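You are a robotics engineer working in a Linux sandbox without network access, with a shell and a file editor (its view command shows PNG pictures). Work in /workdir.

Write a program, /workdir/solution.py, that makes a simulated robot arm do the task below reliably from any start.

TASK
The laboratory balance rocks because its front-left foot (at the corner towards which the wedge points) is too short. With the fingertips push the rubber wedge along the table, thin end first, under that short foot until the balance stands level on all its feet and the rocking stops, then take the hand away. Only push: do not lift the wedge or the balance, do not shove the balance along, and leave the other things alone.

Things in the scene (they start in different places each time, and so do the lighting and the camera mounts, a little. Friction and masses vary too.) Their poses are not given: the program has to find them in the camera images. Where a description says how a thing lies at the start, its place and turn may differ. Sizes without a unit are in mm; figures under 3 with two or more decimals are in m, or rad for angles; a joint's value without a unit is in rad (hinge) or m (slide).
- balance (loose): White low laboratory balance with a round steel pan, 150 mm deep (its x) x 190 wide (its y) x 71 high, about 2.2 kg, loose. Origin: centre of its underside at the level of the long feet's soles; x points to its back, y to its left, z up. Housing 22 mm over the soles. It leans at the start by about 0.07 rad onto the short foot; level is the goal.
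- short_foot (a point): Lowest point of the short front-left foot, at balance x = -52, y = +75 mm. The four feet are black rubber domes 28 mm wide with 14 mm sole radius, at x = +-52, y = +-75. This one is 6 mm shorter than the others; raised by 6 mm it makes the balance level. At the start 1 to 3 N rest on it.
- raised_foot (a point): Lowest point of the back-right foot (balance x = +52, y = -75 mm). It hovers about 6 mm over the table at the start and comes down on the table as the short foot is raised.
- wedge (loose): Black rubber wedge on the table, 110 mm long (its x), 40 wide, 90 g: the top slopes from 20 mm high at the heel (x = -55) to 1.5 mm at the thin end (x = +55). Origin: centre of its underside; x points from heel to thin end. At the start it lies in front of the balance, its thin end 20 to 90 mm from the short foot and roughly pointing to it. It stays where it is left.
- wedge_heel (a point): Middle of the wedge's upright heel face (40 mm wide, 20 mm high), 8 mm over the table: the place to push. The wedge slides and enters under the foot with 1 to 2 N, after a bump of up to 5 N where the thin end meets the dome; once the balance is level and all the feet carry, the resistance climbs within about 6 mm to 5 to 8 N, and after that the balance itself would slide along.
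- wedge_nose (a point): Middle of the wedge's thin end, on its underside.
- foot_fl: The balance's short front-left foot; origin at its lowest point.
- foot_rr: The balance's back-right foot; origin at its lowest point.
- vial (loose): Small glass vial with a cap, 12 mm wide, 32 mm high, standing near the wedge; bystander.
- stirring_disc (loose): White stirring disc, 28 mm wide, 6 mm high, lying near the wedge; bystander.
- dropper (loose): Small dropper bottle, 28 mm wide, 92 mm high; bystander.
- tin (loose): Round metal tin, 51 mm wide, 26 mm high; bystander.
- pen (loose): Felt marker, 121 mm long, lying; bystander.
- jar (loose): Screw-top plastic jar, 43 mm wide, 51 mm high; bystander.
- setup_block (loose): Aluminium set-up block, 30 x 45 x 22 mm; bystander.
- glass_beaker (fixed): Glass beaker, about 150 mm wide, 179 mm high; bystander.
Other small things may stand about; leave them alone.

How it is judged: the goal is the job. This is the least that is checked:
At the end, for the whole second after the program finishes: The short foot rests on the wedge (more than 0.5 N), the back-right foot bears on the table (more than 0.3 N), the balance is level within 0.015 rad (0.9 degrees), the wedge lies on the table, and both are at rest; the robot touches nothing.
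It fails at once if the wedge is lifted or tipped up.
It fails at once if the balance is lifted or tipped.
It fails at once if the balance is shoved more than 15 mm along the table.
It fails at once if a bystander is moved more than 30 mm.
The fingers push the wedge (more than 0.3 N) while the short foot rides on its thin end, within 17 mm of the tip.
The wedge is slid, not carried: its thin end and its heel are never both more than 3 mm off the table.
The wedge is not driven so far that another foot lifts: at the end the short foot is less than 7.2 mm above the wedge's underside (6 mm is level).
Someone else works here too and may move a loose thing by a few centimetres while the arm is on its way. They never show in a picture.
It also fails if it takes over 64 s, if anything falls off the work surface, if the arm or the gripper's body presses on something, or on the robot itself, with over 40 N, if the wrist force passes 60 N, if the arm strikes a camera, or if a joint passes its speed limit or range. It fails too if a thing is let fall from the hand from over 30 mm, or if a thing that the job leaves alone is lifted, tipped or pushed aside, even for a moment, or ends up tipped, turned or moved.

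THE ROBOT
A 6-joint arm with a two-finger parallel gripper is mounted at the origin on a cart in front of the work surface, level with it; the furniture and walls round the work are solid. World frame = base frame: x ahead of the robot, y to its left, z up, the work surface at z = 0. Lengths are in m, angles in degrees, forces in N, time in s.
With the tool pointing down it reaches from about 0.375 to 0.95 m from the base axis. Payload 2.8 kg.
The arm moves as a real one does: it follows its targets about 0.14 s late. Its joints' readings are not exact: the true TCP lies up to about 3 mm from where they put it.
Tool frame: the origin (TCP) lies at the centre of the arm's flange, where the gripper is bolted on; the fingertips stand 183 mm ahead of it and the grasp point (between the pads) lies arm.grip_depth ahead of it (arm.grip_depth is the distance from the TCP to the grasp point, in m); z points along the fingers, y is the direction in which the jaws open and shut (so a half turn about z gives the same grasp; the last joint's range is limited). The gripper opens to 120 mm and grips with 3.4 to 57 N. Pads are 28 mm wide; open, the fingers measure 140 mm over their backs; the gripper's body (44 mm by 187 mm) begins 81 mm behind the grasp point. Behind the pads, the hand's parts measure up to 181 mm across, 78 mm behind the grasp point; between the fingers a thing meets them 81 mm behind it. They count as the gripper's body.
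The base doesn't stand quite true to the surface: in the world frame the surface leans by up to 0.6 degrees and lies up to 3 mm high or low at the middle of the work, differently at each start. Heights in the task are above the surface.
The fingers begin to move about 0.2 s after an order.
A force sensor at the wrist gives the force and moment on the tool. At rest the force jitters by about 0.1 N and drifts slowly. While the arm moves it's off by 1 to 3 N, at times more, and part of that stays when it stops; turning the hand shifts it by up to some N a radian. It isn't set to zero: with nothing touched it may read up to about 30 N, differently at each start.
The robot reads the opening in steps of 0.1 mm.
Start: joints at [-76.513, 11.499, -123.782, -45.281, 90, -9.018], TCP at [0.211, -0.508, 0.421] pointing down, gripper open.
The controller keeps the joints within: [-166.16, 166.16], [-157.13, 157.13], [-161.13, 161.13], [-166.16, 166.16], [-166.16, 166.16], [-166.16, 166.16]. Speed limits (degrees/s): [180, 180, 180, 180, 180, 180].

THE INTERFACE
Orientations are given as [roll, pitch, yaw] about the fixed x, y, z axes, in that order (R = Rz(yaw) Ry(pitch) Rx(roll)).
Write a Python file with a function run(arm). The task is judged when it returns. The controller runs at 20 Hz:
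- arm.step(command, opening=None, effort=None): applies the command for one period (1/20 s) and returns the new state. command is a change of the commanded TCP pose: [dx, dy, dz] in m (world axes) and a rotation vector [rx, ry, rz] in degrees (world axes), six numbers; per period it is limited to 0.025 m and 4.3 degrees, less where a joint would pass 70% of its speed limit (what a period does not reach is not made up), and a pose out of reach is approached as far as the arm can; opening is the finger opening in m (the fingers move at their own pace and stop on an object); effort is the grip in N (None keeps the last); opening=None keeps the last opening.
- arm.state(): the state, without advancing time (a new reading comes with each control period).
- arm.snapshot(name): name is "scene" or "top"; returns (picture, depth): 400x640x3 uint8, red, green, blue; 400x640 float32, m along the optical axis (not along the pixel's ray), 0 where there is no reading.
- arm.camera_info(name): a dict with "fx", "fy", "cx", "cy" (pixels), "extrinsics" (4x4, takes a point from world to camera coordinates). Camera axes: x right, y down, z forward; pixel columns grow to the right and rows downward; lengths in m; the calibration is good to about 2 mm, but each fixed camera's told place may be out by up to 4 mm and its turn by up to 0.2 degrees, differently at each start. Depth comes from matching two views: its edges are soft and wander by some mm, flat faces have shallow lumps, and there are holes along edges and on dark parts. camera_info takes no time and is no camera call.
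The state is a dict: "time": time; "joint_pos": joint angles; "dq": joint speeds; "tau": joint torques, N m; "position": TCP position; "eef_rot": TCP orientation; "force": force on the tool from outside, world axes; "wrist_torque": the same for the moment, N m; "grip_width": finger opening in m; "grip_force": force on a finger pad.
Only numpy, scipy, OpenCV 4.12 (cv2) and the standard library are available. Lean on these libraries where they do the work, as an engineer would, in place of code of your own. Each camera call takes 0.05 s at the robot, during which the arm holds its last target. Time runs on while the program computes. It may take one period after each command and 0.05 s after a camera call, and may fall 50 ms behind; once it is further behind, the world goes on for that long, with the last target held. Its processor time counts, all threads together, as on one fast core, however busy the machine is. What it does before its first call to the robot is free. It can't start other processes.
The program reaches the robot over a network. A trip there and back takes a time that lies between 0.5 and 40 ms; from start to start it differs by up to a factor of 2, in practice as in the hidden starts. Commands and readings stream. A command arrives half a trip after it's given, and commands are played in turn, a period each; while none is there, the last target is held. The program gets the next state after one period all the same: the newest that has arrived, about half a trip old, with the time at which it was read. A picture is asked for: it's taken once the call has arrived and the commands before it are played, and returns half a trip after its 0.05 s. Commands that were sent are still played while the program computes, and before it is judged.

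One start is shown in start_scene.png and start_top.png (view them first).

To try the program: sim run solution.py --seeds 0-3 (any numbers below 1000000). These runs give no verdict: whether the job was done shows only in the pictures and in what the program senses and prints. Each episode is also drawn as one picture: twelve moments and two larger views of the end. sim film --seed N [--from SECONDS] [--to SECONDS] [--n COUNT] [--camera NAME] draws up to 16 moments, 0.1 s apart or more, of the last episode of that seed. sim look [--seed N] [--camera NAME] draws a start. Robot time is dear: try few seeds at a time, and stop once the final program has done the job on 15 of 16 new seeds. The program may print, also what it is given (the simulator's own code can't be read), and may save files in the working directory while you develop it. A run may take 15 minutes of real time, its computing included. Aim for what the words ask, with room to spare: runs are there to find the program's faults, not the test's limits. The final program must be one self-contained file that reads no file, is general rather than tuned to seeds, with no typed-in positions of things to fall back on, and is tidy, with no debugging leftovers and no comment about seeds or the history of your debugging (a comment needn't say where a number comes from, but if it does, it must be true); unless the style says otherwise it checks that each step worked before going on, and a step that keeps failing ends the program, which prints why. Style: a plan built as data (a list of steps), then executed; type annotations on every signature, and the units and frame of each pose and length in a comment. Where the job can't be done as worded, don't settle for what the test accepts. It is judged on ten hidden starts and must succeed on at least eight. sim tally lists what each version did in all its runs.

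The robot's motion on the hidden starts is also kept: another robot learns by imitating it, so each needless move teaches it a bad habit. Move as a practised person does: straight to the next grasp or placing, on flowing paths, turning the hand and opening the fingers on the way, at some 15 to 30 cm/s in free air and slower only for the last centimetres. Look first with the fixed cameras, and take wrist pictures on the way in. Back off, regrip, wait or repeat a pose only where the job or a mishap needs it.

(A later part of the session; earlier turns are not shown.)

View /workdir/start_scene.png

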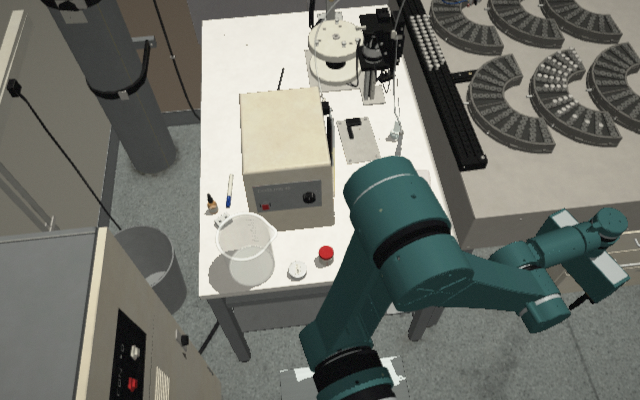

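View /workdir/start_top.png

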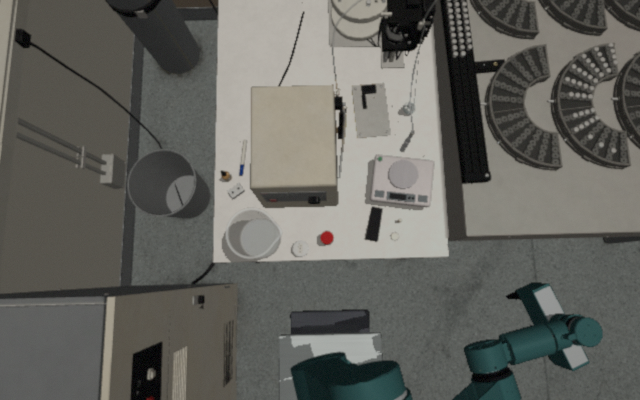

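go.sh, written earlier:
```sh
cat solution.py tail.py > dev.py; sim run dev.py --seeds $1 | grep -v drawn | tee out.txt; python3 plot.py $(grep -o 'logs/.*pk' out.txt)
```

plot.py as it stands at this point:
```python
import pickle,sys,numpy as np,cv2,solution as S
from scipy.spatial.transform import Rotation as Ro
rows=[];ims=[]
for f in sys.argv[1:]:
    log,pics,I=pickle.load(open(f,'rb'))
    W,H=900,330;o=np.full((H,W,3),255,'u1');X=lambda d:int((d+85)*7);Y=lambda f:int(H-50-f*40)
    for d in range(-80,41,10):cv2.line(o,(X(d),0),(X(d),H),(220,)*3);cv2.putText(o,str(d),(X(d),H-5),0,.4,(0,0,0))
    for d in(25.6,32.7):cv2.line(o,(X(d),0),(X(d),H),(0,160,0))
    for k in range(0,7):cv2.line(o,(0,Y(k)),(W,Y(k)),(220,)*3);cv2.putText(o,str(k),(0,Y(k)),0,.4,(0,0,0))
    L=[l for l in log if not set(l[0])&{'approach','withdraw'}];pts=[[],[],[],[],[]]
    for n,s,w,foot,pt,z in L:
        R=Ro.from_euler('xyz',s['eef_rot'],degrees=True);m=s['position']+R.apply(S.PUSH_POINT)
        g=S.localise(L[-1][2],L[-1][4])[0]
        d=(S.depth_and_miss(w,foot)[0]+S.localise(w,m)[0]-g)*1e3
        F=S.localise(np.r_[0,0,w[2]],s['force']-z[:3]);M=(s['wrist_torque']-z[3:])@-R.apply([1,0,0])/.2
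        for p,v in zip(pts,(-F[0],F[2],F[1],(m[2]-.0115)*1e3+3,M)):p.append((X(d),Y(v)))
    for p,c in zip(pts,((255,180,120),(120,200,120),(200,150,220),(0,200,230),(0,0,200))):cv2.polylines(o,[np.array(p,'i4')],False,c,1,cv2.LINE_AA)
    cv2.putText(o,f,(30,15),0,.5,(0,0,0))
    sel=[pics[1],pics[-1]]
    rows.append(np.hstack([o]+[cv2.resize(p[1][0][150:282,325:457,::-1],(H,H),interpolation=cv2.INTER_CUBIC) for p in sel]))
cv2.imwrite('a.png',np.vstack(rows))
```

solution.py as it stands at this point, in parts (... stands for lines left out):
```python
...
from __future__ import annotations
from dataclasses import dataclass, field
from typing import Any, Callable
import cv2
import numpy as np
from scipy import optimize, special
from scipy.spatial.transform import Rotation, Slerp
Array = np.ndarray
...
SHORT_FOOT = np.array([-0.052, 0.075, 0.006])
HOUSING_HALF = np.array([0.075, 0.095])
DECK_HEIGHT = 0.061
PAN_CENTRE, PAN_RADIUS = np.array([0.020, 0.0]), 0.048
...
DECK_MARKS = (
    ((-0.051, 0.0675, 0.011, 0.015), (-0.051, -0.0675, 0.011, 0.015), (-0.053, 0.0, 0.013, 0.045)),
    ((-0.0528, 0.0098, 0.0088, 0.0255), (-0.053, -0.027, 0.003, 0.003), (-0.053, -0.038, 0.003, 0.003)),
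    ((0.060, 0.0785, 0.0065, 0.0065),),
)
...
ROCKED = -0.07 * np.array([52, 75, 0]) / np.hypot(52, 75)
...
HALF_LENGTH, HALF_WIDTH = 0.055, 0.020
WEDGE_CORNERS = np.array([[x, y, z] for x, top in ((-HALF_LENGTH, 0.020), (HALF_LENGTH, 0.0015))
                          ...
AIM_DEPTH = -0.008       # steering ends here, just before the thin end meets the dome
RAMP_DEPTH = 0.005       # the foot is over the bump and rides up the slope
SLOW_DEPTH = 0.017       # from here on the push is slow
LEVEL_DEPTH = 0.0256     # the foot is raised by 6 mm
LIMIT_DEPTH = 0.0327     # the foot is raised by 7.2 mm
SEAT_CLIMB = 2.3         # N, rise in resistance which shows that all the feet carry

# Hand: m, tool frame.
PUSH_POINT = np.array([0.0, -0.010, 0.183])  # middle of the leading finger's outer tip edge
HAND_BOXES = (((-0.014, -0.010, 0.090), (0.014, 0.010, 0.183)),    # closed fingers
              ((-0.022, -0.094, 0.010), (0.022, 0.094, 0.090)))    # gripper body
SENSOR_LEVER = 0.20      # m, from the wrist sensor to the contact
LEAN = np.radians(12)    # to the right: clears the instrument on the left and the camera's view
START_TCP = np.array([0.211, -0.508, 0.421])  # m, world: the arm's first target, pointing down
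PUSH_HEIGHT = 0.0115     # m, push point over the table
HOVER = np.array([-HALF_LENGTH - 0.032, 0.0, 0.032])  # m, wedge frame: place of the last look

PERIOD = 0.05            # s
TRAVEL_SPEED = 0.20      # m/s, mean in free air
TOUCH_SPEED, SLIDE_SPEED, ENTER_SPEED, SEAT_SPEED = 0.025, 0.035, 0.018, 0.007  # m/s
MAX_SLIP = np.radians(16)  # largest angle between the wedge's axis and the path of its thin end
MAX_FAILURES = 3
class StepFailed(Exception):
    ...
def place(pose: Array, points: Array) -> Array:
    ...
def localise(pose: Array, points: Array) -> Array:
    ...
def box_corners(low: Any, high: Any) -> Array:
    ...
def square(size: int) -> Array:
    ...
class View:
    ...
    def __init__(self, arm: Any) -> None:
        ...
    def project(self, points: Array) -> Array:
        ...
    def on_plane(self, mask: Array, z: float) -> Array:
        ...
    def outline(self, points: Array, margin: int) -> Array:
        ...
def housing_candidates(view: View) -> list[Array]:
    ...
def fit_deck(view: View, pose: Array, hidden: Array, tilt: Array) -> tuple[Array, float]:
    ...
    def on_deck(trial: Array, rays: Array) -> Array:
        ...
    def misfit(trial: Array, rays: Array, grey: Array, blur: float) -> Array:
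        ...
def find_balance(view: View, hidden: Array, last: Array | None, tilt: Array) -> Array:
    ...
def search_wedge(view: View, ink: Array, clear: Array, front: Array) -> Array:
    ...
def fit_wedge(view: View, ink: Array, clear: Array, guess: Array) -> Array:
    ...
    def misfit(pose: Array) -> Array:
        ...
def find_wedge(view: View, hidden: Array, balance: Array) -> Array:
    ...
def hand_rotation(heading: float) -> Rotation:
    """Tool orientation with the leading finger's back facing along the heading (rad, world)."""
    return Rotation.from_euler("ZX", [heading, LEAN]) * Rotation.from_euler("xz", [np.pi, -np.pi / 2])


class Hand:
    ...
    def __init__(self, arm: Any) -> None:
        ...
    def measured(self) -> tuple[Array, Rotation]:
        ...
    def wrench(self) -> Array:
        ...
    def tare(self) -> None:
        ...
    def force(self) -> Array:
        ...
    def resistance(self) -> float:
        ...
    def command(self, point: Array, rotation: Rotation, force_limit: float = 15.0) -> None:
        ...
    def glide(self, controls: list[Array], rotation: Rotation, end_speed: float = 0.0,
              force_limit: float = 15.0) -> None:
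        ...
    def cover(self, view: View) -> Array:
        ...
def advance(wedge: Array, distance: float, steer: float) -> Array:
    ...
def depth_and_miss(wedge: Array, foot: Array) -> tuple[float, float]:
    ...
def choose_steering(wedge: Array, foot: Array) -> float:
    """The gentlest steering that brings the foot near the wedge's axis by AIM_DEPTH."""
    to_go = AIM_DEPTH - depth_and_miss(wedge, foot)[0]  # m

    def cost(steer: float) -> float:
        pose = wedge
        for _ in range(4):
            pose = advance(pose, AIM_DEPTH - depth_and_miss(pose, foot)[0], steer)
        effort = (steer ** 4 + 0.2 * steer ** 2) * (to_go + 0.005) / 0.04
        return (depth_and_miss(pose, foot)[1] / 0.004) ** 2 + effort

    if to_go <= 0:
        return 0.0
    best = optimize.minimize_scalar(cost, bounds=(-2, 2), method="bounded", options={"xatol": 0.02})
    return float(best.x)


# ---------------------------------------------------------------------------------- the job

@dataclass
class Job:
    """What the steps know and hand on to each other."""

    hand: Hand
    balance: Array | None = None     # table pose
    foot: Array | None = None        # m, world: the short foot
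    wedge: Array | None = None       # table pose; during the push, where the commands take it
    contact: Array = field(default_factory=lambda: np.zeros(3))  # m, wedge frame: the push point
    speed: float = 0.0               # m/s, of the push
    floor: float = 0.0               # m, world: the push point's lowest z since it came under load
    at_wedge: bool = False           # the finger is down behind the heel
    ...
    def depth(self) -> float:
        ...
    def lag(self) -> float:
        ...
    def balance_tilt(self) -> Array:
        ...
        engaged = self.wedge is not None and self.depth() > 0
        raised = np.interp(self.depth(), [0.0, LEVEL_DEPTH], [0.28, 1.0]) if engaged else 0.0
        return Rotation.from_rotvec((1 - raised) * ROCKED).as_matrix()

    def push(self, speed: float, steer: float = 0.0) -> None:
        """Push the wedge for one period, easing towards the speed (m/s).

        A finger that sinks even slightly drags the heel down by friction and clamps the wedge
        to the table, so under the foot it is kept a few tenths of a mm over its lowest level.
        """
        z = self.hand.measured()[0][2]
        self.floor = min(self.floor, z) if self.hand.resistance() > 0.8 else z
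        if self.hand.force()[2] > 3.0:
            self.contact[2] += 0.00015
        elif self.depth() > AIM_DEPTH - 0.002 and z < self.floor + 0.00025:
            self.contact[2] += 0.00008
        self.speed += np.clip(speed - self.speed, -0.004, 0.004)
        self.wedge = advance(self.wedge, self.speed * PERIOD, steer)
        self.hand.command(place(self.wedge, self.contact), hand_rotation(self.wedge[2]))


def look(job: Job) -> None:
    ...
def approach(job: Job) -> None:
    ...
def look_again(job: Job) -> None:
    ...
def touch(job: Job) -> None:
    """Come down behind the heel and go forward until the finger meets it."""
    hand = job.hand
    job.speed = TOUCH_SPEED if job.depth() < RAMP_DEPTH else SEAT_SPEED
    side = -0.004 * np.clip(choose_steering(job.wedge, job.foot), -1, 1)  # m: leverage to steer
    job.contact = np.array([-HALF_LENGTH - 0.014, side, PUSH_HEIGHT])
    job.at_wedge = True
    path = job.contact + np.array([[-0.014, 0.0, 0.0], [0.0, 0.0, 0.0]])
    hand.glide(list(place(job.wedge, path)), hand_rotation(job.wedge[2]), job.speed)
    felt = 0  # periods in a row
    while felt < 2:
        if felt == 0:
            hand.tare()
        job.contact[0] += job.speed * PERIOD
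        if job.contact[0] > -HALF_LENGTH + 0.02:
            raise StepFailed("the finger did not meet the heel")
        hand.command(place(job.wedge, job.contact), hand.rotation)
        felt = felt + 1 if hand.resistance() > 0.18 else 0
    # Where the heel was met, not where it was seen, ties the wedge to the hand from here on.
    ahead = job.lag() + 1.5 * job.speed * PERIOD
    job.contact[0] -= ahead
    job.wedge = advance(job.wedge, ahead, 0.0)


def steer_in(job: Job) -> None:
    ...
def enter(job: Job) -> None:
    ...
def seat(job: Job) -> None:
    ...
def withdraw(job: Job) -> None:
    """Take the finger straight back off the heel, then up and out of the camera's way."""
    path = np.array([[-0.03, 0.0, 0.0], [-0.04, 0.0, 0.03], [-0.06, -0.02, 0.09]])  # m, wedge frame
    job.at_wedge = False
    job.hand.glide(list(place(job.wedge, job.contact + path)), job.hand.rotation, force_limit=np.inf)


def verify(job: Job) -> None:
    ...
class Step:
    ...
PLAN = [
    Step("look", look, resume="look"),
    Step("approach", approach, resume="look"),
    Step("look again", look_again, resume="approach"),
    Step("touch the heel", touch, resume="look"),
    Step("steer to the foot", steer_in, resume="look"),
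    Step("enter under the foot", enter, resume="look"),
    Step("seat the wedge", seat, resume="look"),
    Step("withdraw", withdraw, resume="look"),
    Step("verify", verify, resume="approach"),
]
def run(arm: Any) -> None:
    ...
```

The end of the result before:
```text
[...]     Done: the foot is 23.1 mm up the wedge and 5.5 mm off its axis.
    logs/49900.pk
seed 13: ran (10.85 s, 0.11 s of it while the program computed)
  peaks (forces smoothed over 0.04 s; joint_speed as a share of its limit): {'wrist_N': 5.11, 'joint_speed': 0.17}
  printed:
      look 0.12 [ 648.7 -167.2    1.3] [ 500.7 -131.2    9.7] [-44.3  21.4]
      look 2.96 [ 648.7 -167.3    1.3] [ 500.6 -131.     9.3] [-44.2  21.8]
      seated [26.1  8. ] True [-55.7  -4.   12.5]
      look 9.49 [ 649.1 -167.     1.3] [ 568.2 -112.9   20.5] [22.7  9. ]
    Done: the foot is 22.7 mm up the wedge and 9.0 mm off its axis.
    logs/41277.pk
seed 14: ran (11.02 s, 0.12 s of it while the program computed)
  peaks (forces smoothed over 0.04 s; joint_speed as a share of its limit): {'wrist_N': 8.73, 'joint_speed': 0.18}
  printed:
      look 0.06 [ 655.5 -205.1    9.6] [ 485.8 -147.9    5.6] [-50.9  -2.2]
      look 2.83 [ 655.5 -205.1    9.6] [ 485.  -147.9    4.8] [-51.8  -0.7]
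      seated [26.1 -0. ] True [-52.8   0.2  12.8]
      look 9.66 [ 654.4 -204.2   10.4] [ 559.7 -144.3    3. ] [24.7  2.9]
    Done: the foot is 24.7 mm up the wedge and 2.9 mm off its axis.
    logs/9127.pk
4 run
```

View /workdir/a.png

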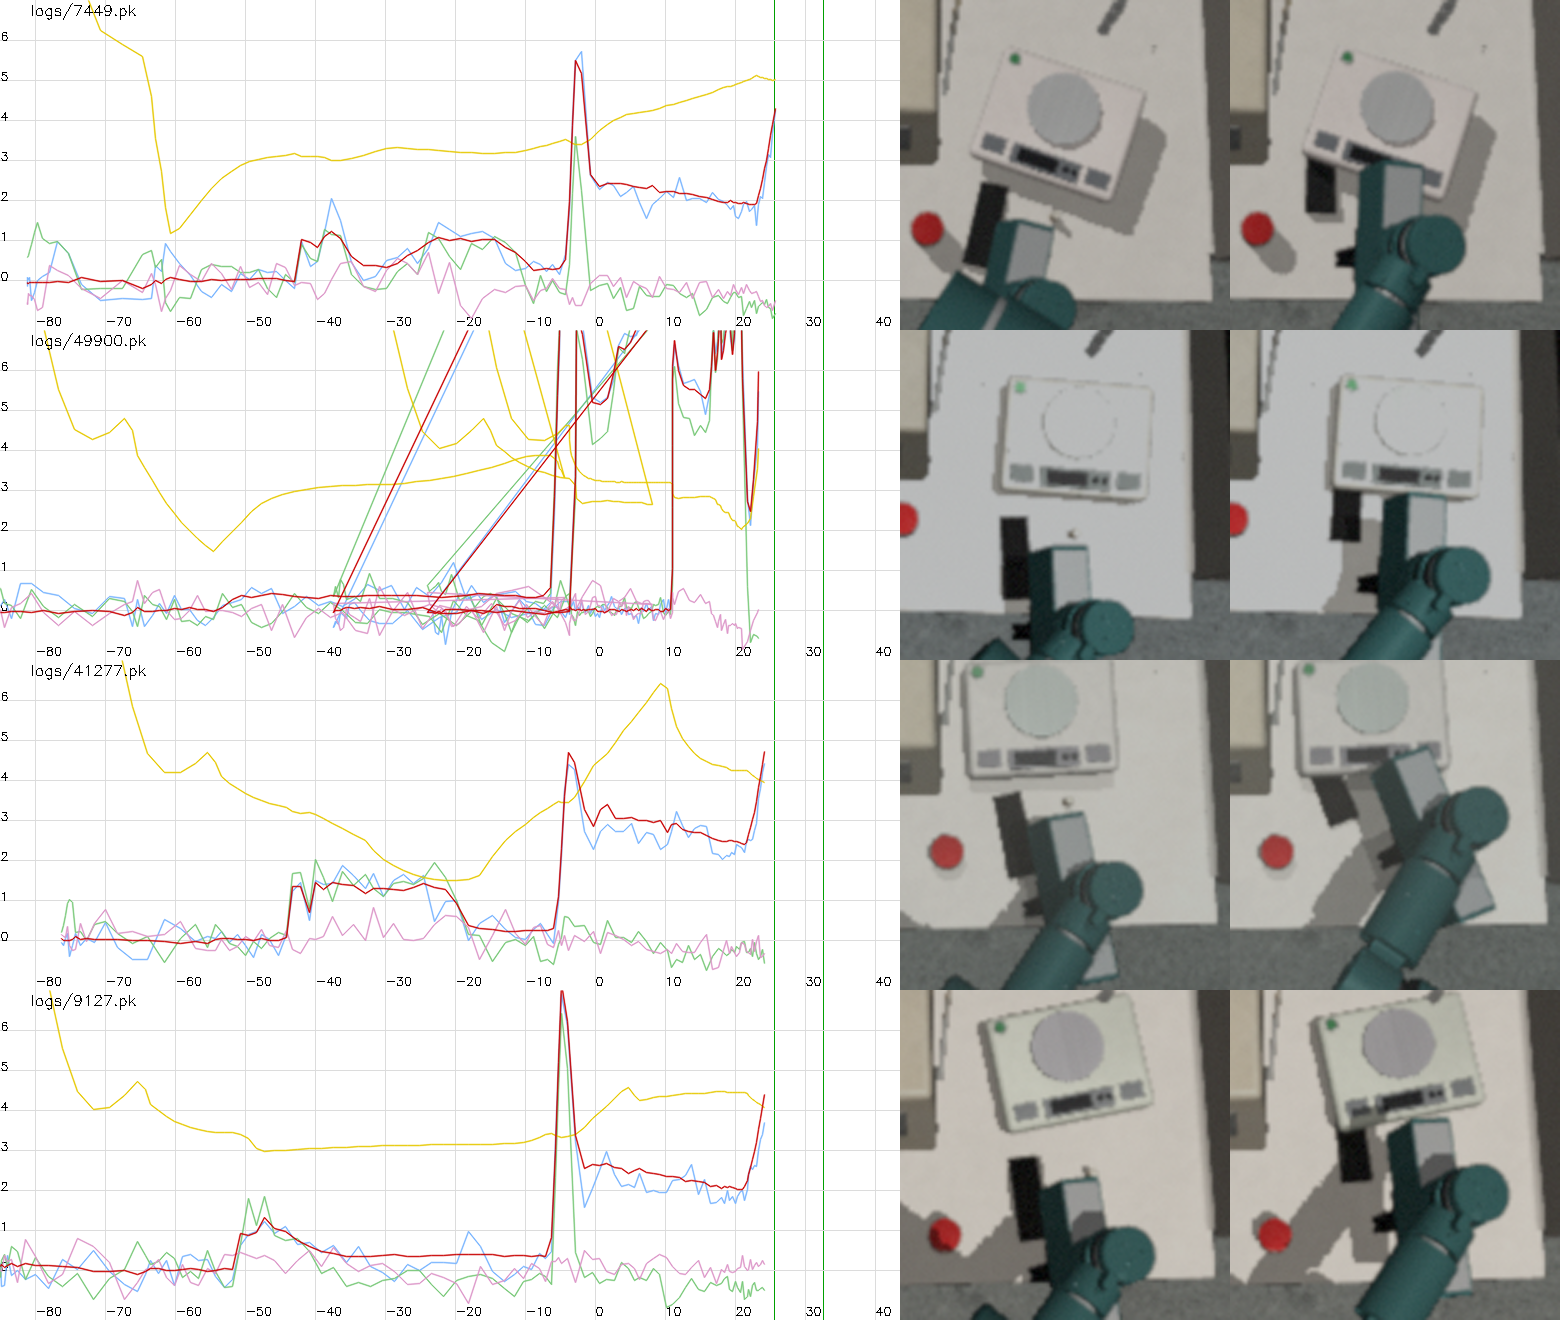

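```bash
cd /workdir; cat > kin.py <<'E'
import pickle,glob,numpy as np,solution as S
from scipy.spatial.transform import Rotation as Ro
from scipy import optimize
np.set_printoptions(precision=3,suppress=True,linewidth=200)
st=[l[2] for l in pickle.load(open('data/e1.pk','rb'))[0]]
for f in glob.glob('logs/*.pk'): st+=[l[1] for l in pickle.load(open(f,'rb'))[0]]
Q=np.radians([s['joint_pos'] for s in st]);P=np.array([s['position'] for s in st]);R=Ro.from_euler('xyz',[s['eef_rot'] for s in st],degrees=True)
def rots(Q):
    r=lambda a,v:Ro.from_euler(a,v[:,None])
    R1=r('z',Q[:,0]);R2=R1*r('y',Q[:,1]);R3=R2*r('y',-Q[:,2]*SG[0]);R4=R3*r('y',Q[:,3]*SG[1]);R5=R4*r('z',(Q[:,4]-np.pi/2)*SG[2]);return R1,R2,R3,R4,R5
best=[]
import itertools
for SG in itertools.product((1,-1),repeat=3):
    A=np.concatenate([x.as_matrix() for x in rots(Q)]+[R.as_matrix()],2).reshape(-1,18);c=np.linalg.lstsq(A,P.ravel(),rcond=1e-6)[0];best.append((np.std(A@c-P.ravel()),SG,c))
e,SG,c=min(best,key=lambda x:x[0]);print(e,SG,c.reshape(-1,3))
z5=np.einsum('nji,nj->ni',rots(Q)[4].as_matrix(),R.as_matrix()[:,:,2]);print(z5.mean(0),z5.std(0));z5=z5.mean(0)
def fk(q):
    Rs=[x.as_matrix()[0] for x in rots(q[None])];z=Rs[4]@z5
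    return sum(r@v for r,v in zip(Rs,c.reshape(-1,3)))+z*c[-1],z
def ik(tip,head,pitch):
    Rt=S.hand_rotation(head)*Ro.from_euler('x',pitch);p=tip-Rt.apply(S.PUSH_POINT);z=Rt.apply([0,0,1])
    return np.degrees(optimize.least_squares(lambda q:np.r_[fk(q)[0]-p,.2*(fk(q)[1]-z)],np.radians([-30,35,-135,-90,100]),xtol=1e-12).x),z
if __name__=='__main__':
  print(ik(np.array([.5,-.12,.0115]),0,.1)[1])
  for head in(-.4,0,.35):
    for pit in(0,.12,-.12):
      for x in(.39,.44,.5,.56):
        t=np.array([x,-.12,.0115]);q=ik(t,head,pit)[0]
        print(head,pit,x,q.round(1),'per mm',ik(t+.001*np.array([np.cos(head),np.sin(head),0]),head,pit)[0]-q,'per deg',ik(t,head,pit+.01745)[0]-q,'z',(ik(t+[0,0,.001],head,pit)[0]-q)[1:4])
E
python3 kin.py
```

```text
2.507145825188429e-16 (1, 1, 1) [[-0.     0.022  0.33 ]
 [-0.     0.022  0.419]
 [ 0.     0.022  0.369]
 [ 0.     0.022  0.1  ]
 [ 0.029  0.     0.1  ]
 [-0.    -0.     0.029]]
[ 1. -0. -0.] [0. 0. 0.]
[ 0.1    0.207 -0.973]
-0.4 0 0.39 [ -36.7   49.7 -151.4 -108.2  101.6] per mm [ 0.035 -0.098  0.149  0.24   0.002] per deg [-0.144  1.427 -0.431 -2.819  0.237] z [-0.267 -0.056  0.211]
-0.4 0 0.44 [ -32.8   47.1 -144.4  -99.3  101.8] per mm [ 0.023 -0.043  0.152  0.191  0.001] per deg [-0.09   1.06  -0.465 -2.512  0.171] z [-0.23  -0.048  0.182]
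-0.4 0 0.5 [ -28.9   46.2 -135.6  -90.6  101.9] per mm [ 0.012 -0.004  0.156  0.158  0.   ] per deg [-0.047  0.765 -0.5   -2.271  0.105] z [-0.195 -0.041  0.154]
-0.4 0 0.56 [ -25.9   47.1 -126.4  -82.9  102. ] per mm [0.005 0.02  0.162 0.14  0.   ] per deg [-0.018  0.562 -0.533 -2.111  0.051] z [-0.169 -0.037  0.132]
-0.4 0.12 0.39 [ -37.7   60.6 -153.7 -128.   103.3] per mm [ 0.041 -0.169  0.138  0.298 -0.003] per deg [-0.149  1.738 -0.18  -2.882  0.247] z [-0.255 -0.082  0.173]
-0.4 0.12 0.44 [ -33.4   55.2 -147.  -116.9  103. ] per mm [ 0.026 -0.091  0.144  0.23  -0.002] per deg [-0.087  1.344 -0.245 -2.583  0.166] z [-0.232 -0.069  0.163]
-0.4 0.12 0.5 [ -29.2   52.2 -138.5 -106.4  102.6] per mm [ 0.014 -0.036  0.15   0.183 -0.001] per deg [-0.039  1.008 -0.302 -2.323  0.089] z [-0.203 -0.059  0.144]
-0.4 0.12 0.56 [ -26.    51.6 -129.6  -97.5  102.3] per mm [ 0.006 -0.002  0.156  0.157 -0.001] per deg [-0.008  0.771 -0.348 -2.14   0.028] z [-0.177 -0.052  0.125]
-0.4 -0.12 0.39 [ -35.8   41.6 -147.7  -89.8  100.1] per mm [ 0.031 -0.037  0.155  0.187  0.005] per deg [-0.138  0.984 -0.616 -2.559  0.227] z [-0.252 -0.035  0.218]
-0.4 -0.12 0.44 [ -32.1   41.1 -140.5  -82.8  100.6] per mm [ 0.02  -0.003  0.157  0.157  0.003] per deg [-0.091  0.712 -0.634 -2.329  0.173] z [-0.215 -0.031  0.184]
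-0.4 -0.12 0.5 [ -28.6   42.1 -131.5  -75.4  101.2] per mm [0.011 0.022 0.161 0.137 0.002] per deg [-0.053  0.491 -0.658 -2.151  0.117] z [-0.181 -0.027  0.154]
-0.4 -0.12 0.56 [ -25.7   44.1 -122.1  -68.6  101.6] per mm [0.005 0.039 0.167 0.127 0.001] per deg [-0.027  0.335 -0.688 -2.035  0.07 ] z [-0.157 -0.025  0.132]
0 0 0.39 [ -36.1   44.1 -148.9  -95.9   99.7] per mm [ 0.083 -0.042  0.141  0.169  0.01 ] per deg [-0.345  0.997 -0.511 -2.261  0.558] z [-0.258 -0.042  0.216]
0 0 0.44 [ -32.3   42.9 -141.7  -88.2  100.1] per mm [ 0.067 -0.007  0.145  0.141  0.008] per deg [-0.28   0.748 -0.541 -2.091  0.514] z [-0.22  -0.036  0.184]
0 0 0.5 [ -28.7   43.3 -132.8  -80.3  100.5] per mm [0.054 0.019 0.152 0.123 0.005] per deg [-0.223  0.541 -0.575 -1.962  0.468] z [-0.186 -0.032  0.154]
0 0 0.56 [ -25.8   45.  -123.5  -73.2  100.8] per mm [0.044 0.036 0.159 0.115 0.004] per deg [-0.181  0.39  -0.612 -1.88   0.428] z [-0.161 -0.029  0.132]
0 0.12 0.39 [ -38.5   52.  -152.  -111.9  103.7] per mm [ 0.094 -0.087  0.136  0.2    0.003] per deg [-0.374  1.335 -0.356 -2.409  0.606] z [-0.266 -0.062  0.204]
0 0.12 0.44 [ -34.3   48.9 -145.  -102.9  103.8] per mm [ 0.075 -0.039  0.141  0.161  0.001] per deg [-0.299  1.036 -0.394 -2.211  0.552] z [-0.232 -0.053  0.179]
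0 0.12 0.5 [ -30.3   47.7 -136.4  -94.1  103.8] per mm [ 0.06  -0.003  0.148  0.136  0.   ] per deg [-0.234  0.783 -0.433 -2.053  0.495] z [-0.198 -0.046  0.152]
0 0.12 0.56 [ -27.    48.3 -127.3  -86.3  103.8] per mm [ 0.048  0.02   0.155  0.123 -0.001] per deg [-0.187  0.6   -0.47  -1.947  0.446] z [-0.171 -0.041  0.13 ]
0 -0.12 0.39 [ -33.8   38.6 -144.9  -81.1   96. ] per mm [ 0.073 -0.007  0.145  0.145  0.016] per deg [-0.317  0.652 -0.625 -2.063  0.511] z [-0.237 -0.026  0.211]
0 -0.12 0.44 [ -30.5   38.9 -137.6  -74.4   96.7] per mm [0.06  0.017 0.149 0.126 0.013] per deg [-0.261  0.466 -0.652 -1.942  0.477] z [-0.202 -0.023  0.179]
0 -0.12 0.5 [ -27.2   40.5 -128.4  -67.2   97.4] per mm [0.049 0.036 0.156 0.114 0.01 ] per deg [-0.211  0.308 -0.688 -1.852  0.44 ] z [-0.171 -0.02   0.151]
0 -0.12 0.56 [ -24.6   43.1 -118.8  -60.6   97.9] per mm [0.04  0.05  0.164 0.109 0.008] per deg [-0.174  0.189 -0.729 -1.8    0.407] z [-0.148 -0.019  0.13 ]
0.35 0 0.39 [ -34.7   40.9 -146.5  -87.6   96.9] per mm [ 0.11  -0.012  0.114  0.113  0.019] per deg [-0.462  0.604 -0.456 -1.573  0.747] z [-0.246 -0.033  0.213]
0.35 0 0.44 [ -31.2   40.6 -139.2  -80.4   97.5] per mm [0.095 0.009 0.12  0.098 0.015] per deg [-0.397  0.458 -0.488 -1.513  0.725] z [-0.209 -0.028  0.181]
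0.35 0 0.5 [ -27.8   41.7 -130.2  -72.9   98. ] per mm [0.08  0.027 0.127 0.089 0.012] per deg [-0.336  0.329 -0.527 -1.474  0.7  ] z [-0.177 -0.025  0.152]
0.35 0 0.56 [ -25.1   43.9 -120.7  -66.    98.4] per mm [0.069 0.039 0.136 0.086 0.01 ] per deg [-0.289  0.228 -0.567 -1.456  0.676] z [-0.153 -0.023  0.13 ]
0.35 0.12 0.39 [ -37.9   45.7 -149.4  -98.5  102.2] per mm [ 0.12  -0.025  0.108  0.108  0.014] per deg [-0.491  0.803 -0.372 -1.606  0.795] z [-0.259 -0.046  0.214]
0.35 0.12 0.44 [ -34.    44.3 -142.4  -90.9  102.6] per mm [ 0.103 -0.001  0.115  0.093  0.01 ] per deg [-0.419  0.64  -0.404 -1.549  0.77 ] z [-0.222 -0.04   0.182]
0.35 0.12 0.5 [ -30.2   44.4 -133.6  -83.1  102.9] per mm [0.087 0.018 0.122 0.084 0.007] per deg [-0.352  0.493 -0.44  -1.508  0.74 ] z [-0.188 -0.035  0.153]
0.35 0.12 0.56 [ -27.1   45.9 -124.4  -76.1  103.2] per mm [0.074 0.032 0.131 0.081 0.005] per deg [-0.3    0.378 -0.477 -1.485  0.711] z [-0.163 -0.032  0.131]
0.35 -0.12 0.39 [ -31.6   37.5 -143.1  -77.    92. ] per mm [0.101 0.001 0.12  0.115 0.024] per deg [-0.43   0.407 -0.527 -1.521  0.697] z [-0.228 -0.022  0.205]
0.35 -0.12 0.44 [ -28.6   38.1 -135.6  -70.2   92.7] per mm [0.087 0.02  0.125 0.102 0.02 ] per deg [-0.372  0.284 -0.559 -1.47   0.679] z [-0.194 -0.019  0.175]
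0.35 -0.12 0.5 [ -25.6   40.  -126.3  -62.9   93.4] per mm [0.074 0.035 0.133 0.094 0.017] per deg [-0.317  0.175 -0.6   -1.44   0.658] z [-0.165 -0.017  0.148]
0.35 -0.12 0.56 [ -23.1   42.9 -116.5  -56.1   93.9] per mm [0.064 0.046 0.142 0.091 0.015] per deg [-0.275  0.089 -0.645 -1.43   0.639] z [-0.143 -0.016  0.127]
```

```bash
cd /workdir; python3 - <<'E'
s=open('solution.py').read()
def rep(a,b):
    global s
    assert s.count(a)==1,a
    s=s.replace(a,b)
def between(a,b,new):
    global s
    i=s.index(a);j=s.index(b,i) if b else len(s)
    s=s[:i]+new+s[j:]
rep('''LEAN = np.radians(12)    # to the right: clears the instrument on the left and the camera's view
''','''LEAN_RIGHT = np.radians(12)    # clears the instrument on the left and the camera's view
LEAN_FORWARD = np.radians(13)  # keeps the shoulder joint from reversing, and sticking, in the push
''')
rep('Rotation.from_euler("ZX", [heading, LEAN]) * Rotation','lean * Rotation')
rep('''    return lean *''','''    lean = Rotation.from_euler("ZYX", [heading, LEAN_FORWARD, LEAN_RIGHT])
    return lean *''')
rep('PUSH_HEIGHT = 0.0115 ','PUSH_HEIGHT = 0.010  ')
rep('-HALF_LENGTH - 0.014, side','-HALF_LENGTH - 0.016, side')
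rep('-HALF_LENGTH - 0.032, 0.0, 0.032','-HALF_LENGTH - 0.034, 0.0, 0.032')
rep('''    floor: float = 0.0               # m, world: the push point's lowest z since it came under load
''','')
between('        A finger that sinks','        self.wedge = advance(self.wedge','''        A finger that sinks even slightly drags the heel down by friction and clamps the wedge
        to the table. So it creeps upwards, faster over the bump, where the load makes the arm sag.
        """
        self.speed += np.clip(speed - self.speed, -0.004, 0.004)
        if AIM_DEPTH - 0.001 < self.depth() < -0.003 or self.hand.force()[2] > 2.5:
            self.contact[2] += 0.15 * self.speed * PERIOD
        elif self.depth() < AIM_DEPTH:
            self.contact[2] += 0.015 * self.speed * PERIOD
''')
rep('[[-0.03, 0.0, 0.0], [-0.04, 0.0, 0.03], [-0.06, -0.02, 0.09]]','[[-0.025, 0.0, 0.01], [-0.045, 0.0, 0.04], [-0.08, -0.02, 0.09]]')
open('solution.py','w').write(s)
E
sed -i 's/(m\[2\]-.0115)/(m[2]-.010)/' plot.py
cp tail.py tail0.py; echo 'SEAT_CLIMB=9; LIMIT_DEPTH=.0345' >> tail.py; sh go.sh 11-14; cp tail0.py tail.py
```

View /workdir/a.png

```text
seed 11: ran (26.56 s, 0.07 s of it while the program computed)
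  peaks (forces smoothed over 0.04 s; joint_speed as a share of its limit): {'wrist_N': 35.74, 'joint_speed': 0.25}
  printed:
      look 0.07 [ 593.9 -190.1  -19.3] [468.7 -99.6 -12.9] [-43.8  20.2]
      look 3.04 [ 593.9 -190.1  -19.3] [469.3 -99.6 -13.7] [-42.9  21.5]
    Step 'enter under the foot' failed: the hand has run into something.
      look 8.09 [ 593.5 -189.3  -19.3] [ 511.7 -106.4   -2. ] [-2.2  7.2]
      look 9.42 [ 594.6 -191.   -19.4] [ 511.5 -106.2   -2.4] [-3.6  5.9]
    Step 'enter under the foot' failed: the hand has run into something.
      look 12.94 [ 593.5 -189.9  -19.4] [ 516.4 -106.6   -1.9] [2.3 6.7]
      look 14.28 [ 594.  -190.3  -19.5] [ 516.5 -106.4   -2.6] [1.9 6.7]
    Step 'enter under the foot' failed: the hand has run into something.
      look 17.80 [ 593.5 -189.9  -19.4] [ 521.7 -106.9   -2.1] [7.7 6.9]
      look 19.13 [ 593.8 -190.4  -19.3] [ 521.4 -106.6   -2.6] [7.2 6.5]
    Step 'enter under the foot' failed: the hand has run into something.
    Giving up.
    logs/7449.pk
seed 12: ran (11.83 s, 0.13 s of it while the program computed)
  peaks (forces smoothed over 0.04 s; joint_speed as a share of its limit): {'wrist_N': 10.18, 'joint_speed': 0.21}
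  printed:
      look 0.06 [ 607.3 -227.9   -3.5] [ 452.5 -152.3    2.6] [-52.3  -2.4]
      look 2.84 [ 607.4 -228.    -3.5] [ 451.9 -153.3    1.3] [-53.    1.1]
      seated [31.5  0. ] False [-56.2  -0.2  11.9]
      look 10.53 [ 607.6 -227.5   -3.4] [ 531.4 -152.6    1.3] [26.2  2.4]
    Done: the foot is 26.2 mm up the wedge and 2.4 mm off its axis.
    logs/49900.pk
seed 13: ran (18.52 s, 0.12 s of it while the program computed)
  peaks (forces smoothed over 0.04 s; joint_speed as a share of its limit): {'wrist_N': 15.88, 'joint_speed': 0.2}
  printed:
      look 0.07 [ 648.7 -167.2    1.3] [ 500.7 -131.2    9.7] [-44.3  21.4]
      look 2.90 [ 648.7 -167.3    1.2] [ 500.2 -131.2    8.4] [-44.3  23.6]
      seated [31.6  9.5] False [-57.7  -4.   11.5]
      look 10.50 [ 648.3 -167.2    0.9] [ 570.7 -114.3   19.6] [24.8 11.9]
    Step 'verify' failed: the foot is 24.8 mm up the wedge and 11.9 mm off its axis.
      look 11.83 [ 650.6 -167.7    1.8] [ 568.1 -114.1   16.9] [22.3 10.7]
      seated [27.3 10.7] True [-54.   -0.   10.3]
      look 17.22 [ 648.1 -168.     0.8] [ 570.5 -113.9   19.1] [25.1 11.1]
    Done: the foot is 25.1 mm up the wedge and 11.1 mm off its axis.
    logs/41277.pk
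seed 14: ran (11.91 s, 0.21 s of it while the program computed)
  peaks (forces smoothed over 0.04 s; joint_speed as a share of its limit): {'wrist_N': 10.77, 'joint_speed': 0.2}
  printed:
      look 0.06 [ 655.5 -205.1    9.6] [ 485.8 -147.9    5.6] [-50.9  -2.2]
      look 2.88 [ 655.5 -205.1    9.6] [ 486.2 -147.7    4.9] [-50.6  -1. ]
      seated [31.5 -0. ] False [-56.1   0.2  11.9]
      look 10.53 [ 654.5 -204.9    9.5] [ 561.9 -143.4    4.3] [25.9  1.6]
    Done: the foot is 25.9 mm up the wedge and 1.6 mm off its axis.
    logs/9127.pk
4 run
```

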